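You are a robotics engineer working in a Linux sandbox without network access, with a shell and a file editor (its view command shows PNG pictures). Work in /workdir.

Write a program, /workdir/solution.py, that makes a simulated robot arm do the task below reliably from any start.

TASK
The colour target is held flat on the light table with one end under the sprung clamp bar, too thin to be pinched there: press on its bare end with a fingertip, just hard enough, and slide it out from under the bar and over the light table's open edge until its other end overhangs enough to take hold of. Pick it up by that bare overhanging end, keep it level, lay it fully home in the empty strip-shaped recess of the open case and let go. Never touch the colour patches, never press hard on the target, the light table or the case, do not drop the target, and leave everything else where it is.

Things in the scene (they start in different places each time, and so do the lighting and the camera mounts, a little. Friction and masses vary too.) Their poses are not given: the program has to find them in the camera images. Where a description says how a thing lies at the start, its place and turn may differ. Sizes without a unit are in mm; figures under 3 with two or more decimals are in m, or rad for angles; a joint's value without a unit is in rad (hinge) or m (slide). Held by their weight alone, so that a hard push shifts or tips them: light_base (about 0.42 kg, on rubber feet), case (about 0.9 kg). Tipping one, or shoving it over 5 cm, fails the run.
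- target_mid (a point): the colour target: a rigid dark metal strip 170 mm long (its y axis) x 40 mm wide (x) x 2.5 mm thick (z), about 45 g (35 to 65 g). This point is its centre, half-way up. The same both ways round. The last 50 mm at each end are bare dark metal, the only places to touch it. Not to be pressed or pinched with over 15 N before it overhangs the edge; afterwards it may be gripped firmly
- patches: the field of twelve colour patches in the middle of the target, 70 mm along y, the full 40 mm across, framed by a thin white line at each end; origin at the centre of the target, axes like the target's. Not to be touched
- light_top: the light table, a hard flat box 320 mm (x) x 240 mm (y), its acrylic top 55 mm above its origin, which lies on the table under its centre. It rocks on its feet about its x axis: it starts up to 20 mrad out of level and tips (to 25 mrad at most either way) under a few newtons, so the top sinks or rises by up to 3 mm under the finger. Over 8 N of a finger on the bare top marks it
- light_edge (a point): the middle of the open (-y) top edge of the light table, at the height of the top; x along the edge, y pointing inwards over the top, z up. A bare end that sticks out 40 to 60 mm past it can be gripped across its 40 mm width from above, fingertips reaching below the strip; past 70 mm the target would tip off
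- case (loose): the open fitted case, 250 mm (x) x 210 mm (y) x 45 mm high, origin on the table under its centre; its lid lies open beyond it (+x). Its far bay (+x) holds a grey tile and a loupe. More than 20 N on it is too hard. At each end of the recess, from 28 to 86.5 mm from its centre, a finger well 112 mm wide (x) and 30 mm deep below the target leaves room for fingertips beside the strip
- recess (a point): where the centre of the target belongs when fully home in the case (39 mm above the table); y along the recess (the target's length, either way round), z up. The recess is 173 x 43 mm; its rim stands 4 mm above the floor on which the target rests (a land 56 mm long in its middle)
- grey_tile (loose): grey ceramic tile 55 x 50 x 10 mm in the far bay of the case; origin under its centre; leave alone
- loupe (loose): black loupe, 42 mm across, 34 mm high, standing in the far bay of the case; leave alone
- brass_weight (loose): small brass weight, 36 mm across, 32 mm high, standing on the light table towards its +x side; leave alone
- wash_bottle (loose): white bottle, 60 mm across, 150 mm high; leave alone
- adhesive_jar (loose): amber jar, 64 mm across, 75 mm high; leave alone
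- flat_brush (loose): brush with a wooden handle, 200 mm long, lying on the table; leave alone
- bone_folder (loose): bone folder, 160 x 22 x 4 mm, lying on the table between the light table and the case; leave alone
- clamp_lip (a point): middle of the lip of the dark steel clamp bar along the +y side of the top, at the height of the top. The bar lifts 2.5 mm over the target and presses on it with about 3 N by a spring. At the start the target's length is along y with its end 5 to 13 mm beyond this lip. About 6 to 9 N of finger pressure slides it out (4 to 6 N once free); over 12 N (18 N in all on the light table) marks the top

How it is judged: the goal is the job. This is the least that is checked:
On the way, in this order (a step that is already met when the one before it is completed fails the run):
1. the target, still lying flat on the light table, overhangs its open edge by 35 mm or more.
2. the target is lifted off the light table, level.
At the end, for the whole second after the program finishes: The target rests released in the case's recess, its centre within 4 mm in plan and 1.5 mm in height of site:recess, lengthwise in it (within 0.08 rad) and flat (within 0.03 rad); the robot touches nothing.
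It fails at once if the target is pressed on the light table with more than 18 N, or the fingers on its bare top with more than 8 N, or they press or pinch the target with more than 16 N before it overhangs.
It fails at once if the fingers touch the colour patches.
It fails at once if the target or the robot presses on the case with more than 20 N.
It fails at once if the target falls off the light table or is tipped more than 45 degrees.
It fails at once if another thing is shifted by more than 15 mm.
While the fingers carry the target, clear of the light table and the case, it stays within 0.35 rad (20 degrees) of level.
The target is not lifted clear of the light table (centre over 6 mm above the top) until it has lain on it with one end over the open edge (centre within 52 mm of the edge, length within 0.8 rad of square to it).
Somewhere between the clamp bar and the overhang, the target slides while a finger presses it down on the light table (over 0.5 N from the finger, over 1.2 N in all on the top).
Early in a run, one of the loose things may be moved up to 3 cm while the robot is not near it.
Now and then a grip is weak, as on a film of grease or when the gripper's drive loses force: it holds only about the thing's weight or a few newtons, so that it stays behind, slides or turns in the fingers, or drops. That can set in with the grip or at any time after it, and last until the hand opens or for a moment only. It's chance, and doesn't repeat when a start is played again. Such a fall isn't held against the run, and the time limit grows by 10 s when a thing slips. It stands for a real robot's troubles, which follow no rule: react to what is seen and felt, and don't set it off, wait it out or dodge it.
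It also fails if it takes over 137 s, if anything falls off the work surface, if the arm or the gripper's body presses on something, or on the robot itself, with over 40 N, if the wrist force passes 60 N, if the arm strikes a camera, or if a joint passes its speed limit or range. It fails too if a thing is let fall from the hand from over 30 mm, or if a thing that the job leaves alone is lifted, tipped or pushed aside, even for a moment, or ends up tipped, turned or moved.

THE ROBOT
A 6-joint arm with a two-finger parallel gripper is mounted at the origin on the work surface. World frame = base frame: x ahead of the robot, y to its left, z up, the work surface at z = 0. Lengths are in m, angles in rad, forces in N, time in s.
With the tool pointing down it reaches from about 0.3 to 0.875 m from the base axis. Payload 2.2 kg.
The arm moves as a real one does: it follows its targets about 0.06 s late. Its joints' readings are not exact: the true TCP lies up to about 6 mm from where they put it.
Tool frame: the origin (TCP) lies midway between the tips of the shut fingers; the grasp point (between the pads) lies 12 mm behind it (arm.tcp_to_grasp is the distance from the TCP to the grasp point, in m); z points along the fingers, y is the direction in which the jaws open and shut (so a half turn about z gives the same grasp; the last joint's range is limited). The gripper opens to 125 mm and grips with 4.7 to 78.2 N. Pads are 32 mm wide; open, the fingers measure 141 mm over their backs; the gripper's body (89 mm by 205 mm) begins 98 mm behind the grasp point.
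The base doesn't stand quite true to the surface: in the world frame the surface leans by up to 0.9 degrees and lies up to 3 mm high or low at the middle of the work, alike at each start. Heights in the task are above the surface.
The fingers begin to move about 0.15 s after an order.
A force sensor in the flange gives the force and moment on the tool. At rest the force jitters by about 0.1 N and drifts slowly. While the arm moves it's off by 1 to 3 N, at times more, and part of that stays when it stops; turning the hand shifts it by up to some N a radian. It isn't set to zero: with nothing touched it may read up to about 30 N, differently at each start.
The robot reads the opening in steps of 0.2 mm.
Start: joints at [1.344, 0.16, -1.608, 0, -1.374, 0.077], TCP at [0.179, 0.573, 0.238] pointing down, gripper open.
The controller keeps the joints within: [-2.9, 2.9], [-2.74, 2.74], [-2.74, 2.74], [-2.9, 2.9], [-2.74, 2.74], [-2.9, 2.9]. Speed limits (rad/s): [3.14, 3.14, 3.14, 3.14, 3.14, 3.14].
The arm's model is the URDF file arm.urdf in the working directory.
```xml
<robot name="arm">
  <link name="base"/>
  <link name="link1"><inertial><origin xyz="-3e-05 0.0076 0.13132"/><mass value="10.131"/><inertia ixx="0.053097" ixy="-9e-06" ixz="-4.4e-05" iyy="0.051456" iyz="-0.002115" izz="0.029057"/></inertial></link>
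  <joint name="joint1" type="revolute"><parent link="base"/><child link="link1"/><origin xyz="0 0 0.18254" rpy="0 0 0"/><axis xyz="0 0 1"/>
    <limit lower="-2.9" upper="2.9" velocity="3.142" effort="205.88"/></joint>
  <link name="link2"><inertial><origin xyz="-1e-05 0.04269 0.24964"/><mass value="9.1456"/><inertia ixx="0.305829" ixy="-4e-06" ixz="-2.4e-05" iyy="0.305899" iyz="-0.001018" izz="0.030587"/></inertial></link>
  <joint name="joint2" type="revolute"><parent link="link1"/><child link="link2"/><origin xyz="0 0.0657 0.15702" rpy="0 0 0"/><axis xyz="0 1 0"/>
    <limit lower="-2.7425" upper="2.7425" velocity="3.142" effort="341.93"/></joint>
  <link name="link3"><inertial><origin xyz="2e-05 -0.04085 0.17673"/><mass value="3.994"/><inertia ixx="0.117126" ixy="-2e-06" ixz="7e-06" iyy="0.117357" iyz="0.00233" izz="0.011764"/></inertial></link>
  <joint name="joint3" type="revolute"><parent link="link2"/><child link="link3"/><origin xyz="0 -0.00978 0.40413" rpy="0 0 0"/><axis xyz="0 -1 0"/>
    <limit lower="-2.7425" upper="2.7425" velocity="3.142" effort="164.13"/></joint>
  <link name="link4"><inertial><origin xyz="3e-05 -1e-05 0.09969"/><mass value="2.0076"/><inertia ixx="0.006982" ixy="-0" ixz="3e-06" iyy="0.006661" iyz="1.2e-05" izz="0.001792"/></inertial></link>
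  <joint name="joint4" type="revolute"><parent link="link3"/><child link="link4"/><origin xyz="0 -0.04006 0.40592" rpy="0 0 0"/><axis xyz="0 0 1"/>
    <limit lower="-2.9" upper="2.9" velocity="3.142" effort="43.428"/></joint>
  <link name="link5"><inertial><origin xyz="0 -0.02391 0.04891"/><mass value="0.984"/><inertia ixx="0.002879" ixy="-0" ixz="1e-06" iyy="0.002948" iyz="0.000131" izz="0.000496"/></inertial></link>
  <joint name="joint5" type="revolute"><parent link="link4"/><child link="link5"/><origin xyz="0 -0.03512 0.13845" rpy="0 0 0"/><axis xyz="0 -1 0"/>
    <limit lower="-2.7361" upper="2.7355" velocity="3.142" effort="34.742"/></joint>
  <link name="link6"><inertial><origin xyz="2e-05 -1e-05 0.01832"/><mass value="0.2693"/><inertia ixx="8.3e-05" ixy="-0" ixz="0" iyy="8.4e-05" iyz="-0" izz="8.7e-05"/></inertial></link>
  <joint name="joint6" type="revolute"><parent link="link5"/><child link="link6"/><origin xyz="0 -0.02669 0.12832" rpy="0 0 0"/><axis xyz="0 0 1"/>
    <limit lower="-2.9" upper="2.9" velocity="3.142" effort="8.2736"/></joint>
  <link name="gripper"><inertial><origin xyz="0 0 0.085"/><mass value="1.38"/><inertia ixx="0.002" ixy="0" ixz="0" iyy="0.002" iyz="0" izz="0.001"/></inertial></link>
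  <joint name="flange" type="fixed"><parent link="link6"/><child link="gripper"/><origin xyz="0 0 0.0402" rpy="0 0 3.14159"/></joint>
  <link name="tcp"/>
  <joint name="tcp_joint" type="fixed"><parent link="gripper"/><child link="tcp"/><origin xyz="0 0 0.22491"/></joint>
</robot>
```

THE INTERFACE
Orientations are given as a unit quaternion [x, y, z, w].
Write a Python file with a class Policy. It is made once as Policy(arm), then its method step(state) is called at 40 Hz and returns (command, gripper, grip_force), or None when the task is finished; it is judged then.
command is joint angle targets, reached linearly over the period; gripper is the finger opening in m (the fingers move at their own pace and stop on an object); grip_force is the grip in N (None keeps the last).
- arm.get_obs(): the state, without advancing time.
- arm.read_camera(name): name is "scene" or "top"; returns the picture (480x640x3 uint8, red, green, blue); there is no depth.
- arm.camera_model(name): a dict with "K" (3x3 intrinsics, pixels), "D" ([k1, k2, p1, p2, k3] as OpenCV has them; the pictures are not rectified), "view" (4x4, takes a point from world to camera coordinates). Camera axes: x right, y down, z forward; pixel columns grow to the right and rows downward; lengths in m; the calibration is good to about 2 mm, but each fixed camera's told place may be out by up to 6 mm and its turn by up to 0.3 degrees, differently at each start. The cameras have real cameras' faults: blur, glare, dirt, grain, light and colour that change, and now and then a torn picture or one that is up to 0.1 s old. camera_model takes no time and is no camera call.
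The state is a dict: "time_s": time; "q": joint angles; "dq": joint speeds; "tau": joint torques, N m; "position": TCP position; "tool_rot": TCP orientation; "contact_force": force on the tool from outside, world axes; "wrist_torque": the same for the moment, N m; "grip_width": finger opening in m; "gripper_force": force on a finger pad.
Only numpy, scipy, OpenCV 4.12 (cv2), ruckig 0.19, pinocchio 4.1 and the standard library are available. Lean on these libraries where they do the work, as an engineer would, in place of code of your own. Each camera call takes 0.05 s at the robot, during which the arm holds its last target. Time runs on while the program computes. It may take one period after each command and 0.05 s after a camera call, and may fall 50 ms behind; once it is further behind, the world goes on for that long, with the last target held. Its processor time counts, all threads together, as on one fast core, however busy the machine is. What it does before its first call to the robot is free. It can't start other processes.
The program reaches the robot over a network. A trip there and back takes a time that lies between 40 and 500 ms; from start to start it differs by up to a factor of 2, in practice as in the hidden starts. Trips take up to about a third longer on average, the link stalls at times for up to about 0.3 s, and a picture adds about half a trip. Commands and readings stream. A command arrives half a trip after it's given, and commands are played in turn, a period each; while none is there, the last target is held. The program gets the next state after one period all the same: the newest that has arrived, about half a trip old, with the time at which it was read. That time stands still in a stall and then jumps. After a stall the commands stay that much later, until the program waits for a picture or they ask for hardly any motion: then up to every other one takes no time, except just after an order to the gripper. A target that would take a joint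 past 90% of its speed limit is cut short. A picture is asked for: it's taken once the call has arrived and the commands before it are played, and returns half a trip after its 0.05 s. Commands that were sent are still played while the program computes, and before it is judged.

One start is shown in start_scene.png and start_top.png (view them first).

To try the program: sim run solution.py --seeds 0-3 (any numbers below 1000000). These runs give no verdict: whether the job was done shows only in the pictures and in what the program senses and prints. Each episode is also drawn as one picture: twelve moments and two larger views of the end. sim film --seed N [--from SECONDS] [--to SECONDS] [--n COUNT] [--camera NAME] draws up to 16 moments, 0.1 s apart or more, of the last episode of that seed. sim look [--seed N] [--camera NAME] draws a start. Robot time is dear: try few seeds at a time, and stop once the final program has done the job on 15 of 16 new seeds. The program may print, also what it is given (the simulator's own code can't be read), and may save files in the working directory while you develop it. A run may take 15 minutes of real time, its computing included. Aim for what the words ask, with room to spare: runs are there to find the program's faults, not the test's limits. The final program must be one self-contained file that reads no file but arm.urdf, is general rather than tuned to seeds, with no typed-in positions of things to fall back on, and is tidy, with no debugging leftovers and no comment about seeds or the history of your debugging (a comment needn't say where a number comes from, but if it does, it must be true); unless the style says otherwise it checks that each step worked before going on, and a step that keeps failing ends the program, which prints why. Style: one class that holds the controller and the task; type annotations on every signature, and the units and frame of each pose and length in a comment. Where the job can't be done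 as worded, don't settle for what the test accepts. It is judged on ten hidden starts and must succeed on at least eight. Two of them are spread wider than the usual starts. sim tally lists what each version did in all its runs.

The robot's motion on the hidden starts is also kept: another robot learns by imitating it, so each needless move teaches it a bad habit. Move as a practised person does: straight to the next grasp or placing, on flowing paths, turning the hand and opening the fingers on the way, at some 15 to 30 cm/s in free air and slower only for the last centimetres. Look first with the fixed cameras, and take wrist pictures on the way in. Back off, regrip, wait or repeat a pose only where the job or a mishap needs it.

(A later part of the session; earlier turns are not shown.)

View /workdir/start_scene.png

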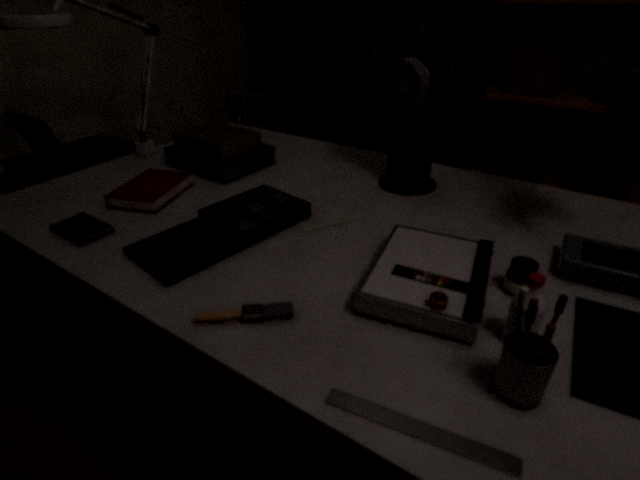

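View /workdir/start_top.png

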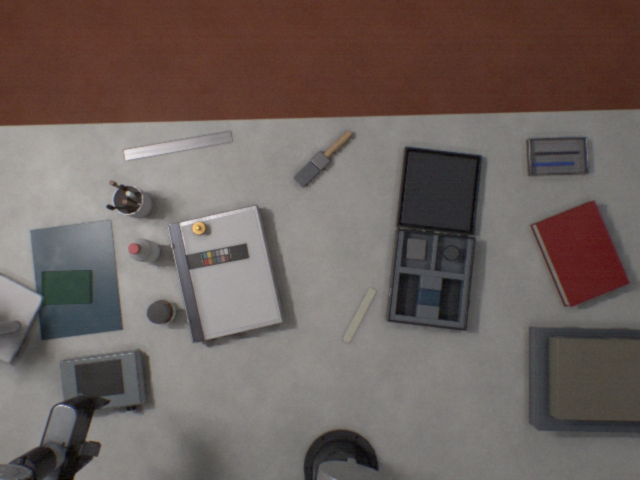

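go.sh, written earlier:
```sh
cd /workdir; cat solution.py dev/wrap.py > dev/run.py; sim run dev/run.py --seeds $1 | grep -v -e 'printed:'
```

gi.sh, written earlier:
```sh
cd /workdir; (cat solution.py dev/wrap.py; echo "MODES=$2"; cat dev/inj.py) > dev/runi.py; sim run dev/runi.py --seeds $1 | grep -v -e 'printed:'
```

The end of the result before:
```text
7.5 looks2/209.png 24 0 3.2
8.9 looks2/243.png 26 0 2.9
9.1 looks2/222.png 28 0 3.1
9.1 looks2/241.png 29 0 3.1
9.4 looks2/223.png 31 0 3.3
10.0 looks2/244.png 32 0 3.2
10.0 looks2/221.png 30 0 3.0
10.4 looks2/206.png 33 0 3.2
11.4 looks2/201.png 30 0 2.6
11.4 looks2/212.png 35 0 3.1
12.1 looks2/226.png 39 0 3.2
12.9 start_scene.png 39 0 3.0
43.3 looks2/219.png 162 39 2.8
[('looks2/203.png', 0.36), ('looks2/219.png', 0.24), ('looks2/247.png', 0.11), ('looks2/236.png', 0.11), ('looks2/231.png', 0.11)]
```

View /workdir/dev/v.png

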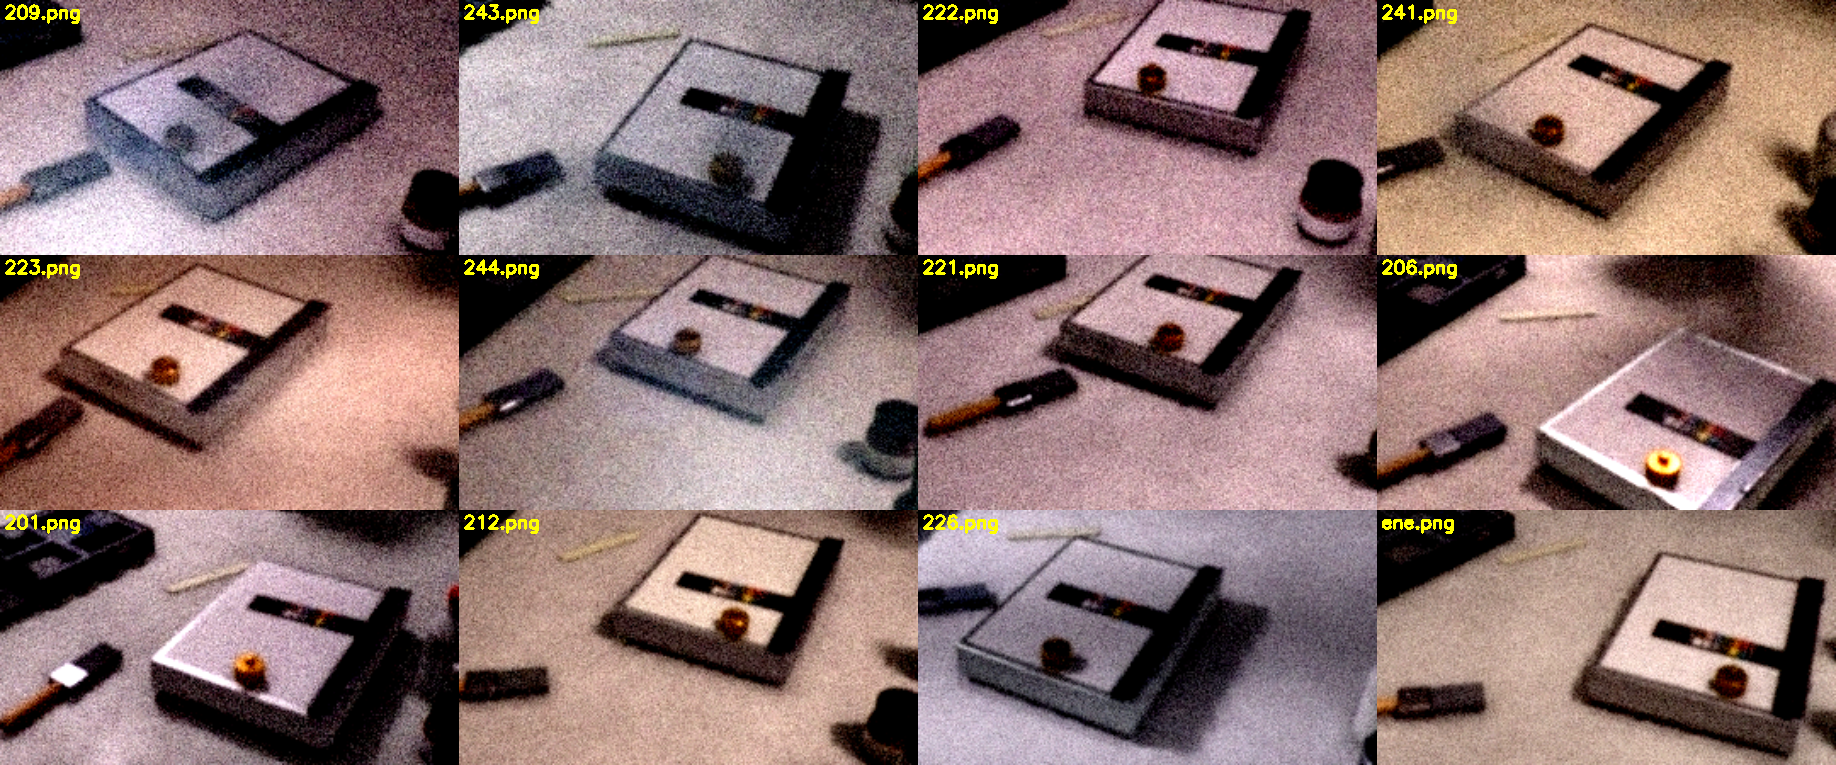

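```bash
cd /workdir; bash dev/go.sh 209,243,222,212,203 | grep -v drawn;  bash dev/gi.sh 3,117 "{52006:('drop',0.25,4,.041,None),70865:('drop',0.085,8,.05,None)}" | grep -v -e drag -e slip -e offs
```

```text
seed 209: ran (32.63 s, 0.24 s of it while the program computed)
  peaks (forces smoothed over 0.04 s; joint_speed as a share of its limit): {'wrist_N': 8.44, 'joint_speed': 0.51}
    id 74958
    0.5 target [ 590.4  167.2   57.5 -214.1] recess [ 549.6 -297.2   41.8 -240.4] tuck 12.2
    4.7 offs [-0.2 -2.5] [-13.   -1.3] pitch -21 q 0.85 0.72
    9.9 creep True z 55.4 above floor 7.9
    10.9 drag True F min/med/max [3.5 6.5 8.9]
    11.7 slip [-0.1  3.2  1.   3.9] q 0.80 over -37.7
    14.9 drag True F min/med/max [4.8 5.4 7.4]
    15.7 slip [  2.5   2.4   0.1 -23.6] q 0.85 over 53.0
    20.8 lag 1.7 [2.4 1.8 1.9] m 0.64 w 39.7 depth 10.6
    23.8 held [ 2.7 -1.2 23.3] m 0.96 off [ 2.7 -0.7 23.5] excess 25.5 F -0.2
    28.0 creep True z 29.2 above floor 3.6
    28.6 held [-0.4 -0.8 14.6] m 0.95 off [ 1.1 -0.9 -8.4] excess -1.4 F 6.1
    31.1 home? True [ 1.1 -0.8 -4.7] m 0.95
    The target is in the recess.
seed 243: ran (37.85 s, 0.24 s of it while the program computed)
  peaks (forces smoothed over 0.04 s; joint_speed as a share of its limit): {'wrist_N': 9.98, 'joint_speed': 0.5}
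    id 32713
    0.3 target [558.2 231.2  57.5 196.8] recess [ 451.5 -377.    41.8  -23. ] tuck 13.7
    4.2 offs [-4.   8.8] [-5.7  4. ] pitch -25 q 1.00 0.80
    8.7 creep True z 55.4 above floor 7.9
    9.7 drag True F min/med/max [3.7 6.3 9. ]
    10.5 slip [  0.8   2.7  -4.4 -21.4] q 0.85 over -39.2
    13.7 drag True F min/med/max [5.4 6.1 7.9]
    14.5 slip [  0.7  -0.3  -1.9 -22.1] q 0.90 over 53.0
    19.3 lag 13.8 [ 18.4 -12.1  18. ] m 0.47 w 39.5 depth 10.6
    The target stayed behind or turned in the fingers; gripping again.
    22.9 lag 13.4 [ 18.1 -11.2  93.6] m 0.48 w 39.5 depth 10.6
    The target stayed behind or turned in the fingers; gripping again.
    26.6 lag 28.4 [ -41.1  -18.6 -106.9] m 0.45 w 39.5 depth 10.6
    30.0 held [ 2.7 -2.7  2.7] m 0.90 off [ 2.8 -1.4  2. ] excess 25.0 F -0.3
    33.5 creep True z 29.6 above floor 3.9
    34.1 held [-0.6 -0.1  1.9] m 0.90 off [-0.7 -0.3 -1. ] excess -1.0 F 3.7
    36.3 home? True [-0.5 -0.3 -3.7] m 0.90
    The target is in the recess.
seed 222: ran (28.77 s, 0.23 s of it while the program computed)
  peaks (forces smoothed over 0.04 s; joint_speed as a share of its limit): {'wrist_N': 8.86, 'joint_speed': 0.53}
    id 50223
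    0.4 target [447.  190.3  57.5 148.5] recess [ 400.4 -261.8   41.8 -146. ] tuck 12.1
    4.0 offs [-1.9 -0.9] [-3.6  1.2] pitch 7 q 1.00 0.72
    8.0 creep True z 55.7 above floor 8.2
    9.2 drag True F min/med/max [3.6 6.9 9.4]
    9.8 slip [  2.1   0.6 -14.9 -25. ] q 0.85 over -37.6
    13.0 drag True F min/med/max [5.  6.1 8. ]
    13.7 slip [-1.  -2.  -7.8 14.6] q 0.80 over 53.0
    18.4 lag 1.2 [-1.8 -1.4  4.4] m 0.66 w 39.5 depth 12.8
    21.1 held [ 4.2 -1.3  9.7] m 0.92 off [ 3.9 -1.4  9.5] excess 27.4 F -0.0
    24.7 creep True z 26.9 above floor 3.5
    25.2 held [-0.5 -0.3  9.8] m 0.93 off [ 0.2 -0.5  0.6] excess -1.0 F 6.7
    27.3 home? True [ 0.7 -0.6 -6.2] m 0.94
    The target is in the recess.
seed 212: ran (29.67 s, 0.26 s of it while the program computed)
  peaks (forces smoothed over 0.04 s; joint_speed as a share of its limit): {'wrist_N': 8.55, 'joint_speed': 0.51}
    id 69178
    0.4 target [501.6 212.9  57.5 143. ] recess [ 467.3 -382.    41.8  172.7] tuck 12.0
    4.1 offs [4.6 3.1] [-10.2   3.5] pitch -25 q 1.00 0.96
    8.3 creep True z 55.5 above floor 8.0
    9.3 drag True F min/med/max [3.9 6.4 8.7]
    10.0 slip [  0.5   4.   -4.7 -25. ] q 0.85 over -37.5
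    13.2 drag True F min/med/max [4.8 5.5 7.2]
    13.8 slip [  0.1  -1.   -2.8 -10.8] q 0.70 over 53.0
    18.9 lag 0.4 [ -0.5   0.4 -41.3] m 0.71 w 39.5 depth 11.1
    22.1 held [ 0.3 -1.8 -6. ] m 0.96 off [-0.4 -2.  -7.4] excess 25.6 F -0.2
    25.6 creep True z 28.5 above floor 3.3
    26.1 held [ 0.6 -0.2 -2.3] m 0.96 off [ 0.4 -0.1  5.1] excess -1.7 F 3.9
    28.2 home? True [ 0.4 -0.   2.8] m 0.95
    The target is in the recess.
seed 203: ran (28.96 s, 0.24 s of it while the program computed)
  peaks (forces smoothed over 0.04 s; joint_speed as a share of its limit): {'wrist_N': 9.69, 'joint_speed': 0.5}
    id 67841
    0.4 target [620.6 125.7  57.5 -55.7] recess [ 389.4 -222.    41.8 -280.3] tuck 11.5
    4.8 offs [-0.8 14. ] [ 3.2 -1.2] pitch -12 q 1.00 1.00
    9.1 creep True z 55.5 above floor 8.0
    10.2 drag True F min/med/max [3.3 6.6 8.9]
    11.0 slip [  1.3   0.4  -7.6 -25. ] q 0.80 over -37.2
    14.2 drag True F min/med/max [5.3 6.9 9.3]
    14.9 slip [-0.8 -1.7  0.3 10. ] q 0.90 over 53.0
    19.9 lag 2.8 [ 4.6  1.3 -8.4] m 0.77 w 39.5 depth 12.2
    22.8 held [ 4.4 -3.   5.1] m 0.94 off [ 4.6 -3.4  2.9] excess 27.2 F -1.0
    24.6 creep True z 32.6 above floor 8.6
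    25.1 held [-0.2 -0.3  6.7] m 0.92 off [ 0.2 -0.3  2.5] excess 4.0 F 3.9
    27.4 home? True [-0.  -0.7 -1.8] m 0.96
    The target is in the recess.
5 run
seed 3: ran (67.28 s, 2.88 s of it while the program computed)
  peaks (forces smoothed over 0.04 s; joint_speed as a share of its limit): {'wrist_N': 8.85, 'joint_speed': 0.53}
    id 52006
    0.4 target [437.6 296.7  57.5 -12.5] recess [ 532.5 -349.3   41.8   90.1] tuck 8.6
    8.7 creep True z 55.3 above floor 7.8
    19.3 lag 0.4 [ 0.4 -0.7 -3.4] m 0.73 w 39.5 depth 11.4
    The target is not where it should be; looking for it.
    24.4 found [478.2 -80.6   2.5  92.9] pitch 0.00
    34.6 creep True z 0.1 above floor 9.6
    The target is not where it should be; looking for it.
    42.0 found [479.9 -79.5   2.5 109.9] pitch 0.00
    52.2 creep True z 0.0 above floor 9.5
    58.3 held [ 2.4 -1.5 28. ] m 0.93 off [ 2.4 -1.5 28.6] excess 16.5 F -0.7
    62.9 creep False z 34.7 above floor 0.2
    63.5 held [-1.6  0.4 29.3] m 0.94 off [0.1 0.3 0.5] excess -4.0 F 1.8
    65.7 home? True [0.  0.5 1.4] m 0.94
    The target is in the recess.
seed 117: stopped at 30.89 s: the arm or the gripper's body pressed on something with over 40 N (gripper body/arm wrist3 on case_c11) (30.89 s, 1.5 s of it while the program computed)
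  peaks (forces smoothed over 0.04 s; joint_speed as a share of its limit): {'wrist_N': 42.22, 'joint_speed': 0.52}
    id 70865
    0.6 target [508.6 198.3  57.5  14.3] recess [ 444.5 -158.    41.8  -89.8] tuck 14.6
    10.3 creep True z 55.6 above floor 8.1
    21.7 lag 0.6 [-0.9 -0.8  6. ] m 0.62 w 39.5 depth 12.7
    The target is not where it should be; looking for it.
    26.0 found [513.1  23.3  87.5 -16.4] pitch 1.57
seed 3 drawn, picture: /workdir/pics/film_44_3.png
seed 117 drawn, picture: /workdir/pics/film_44_117.png
2 run
```

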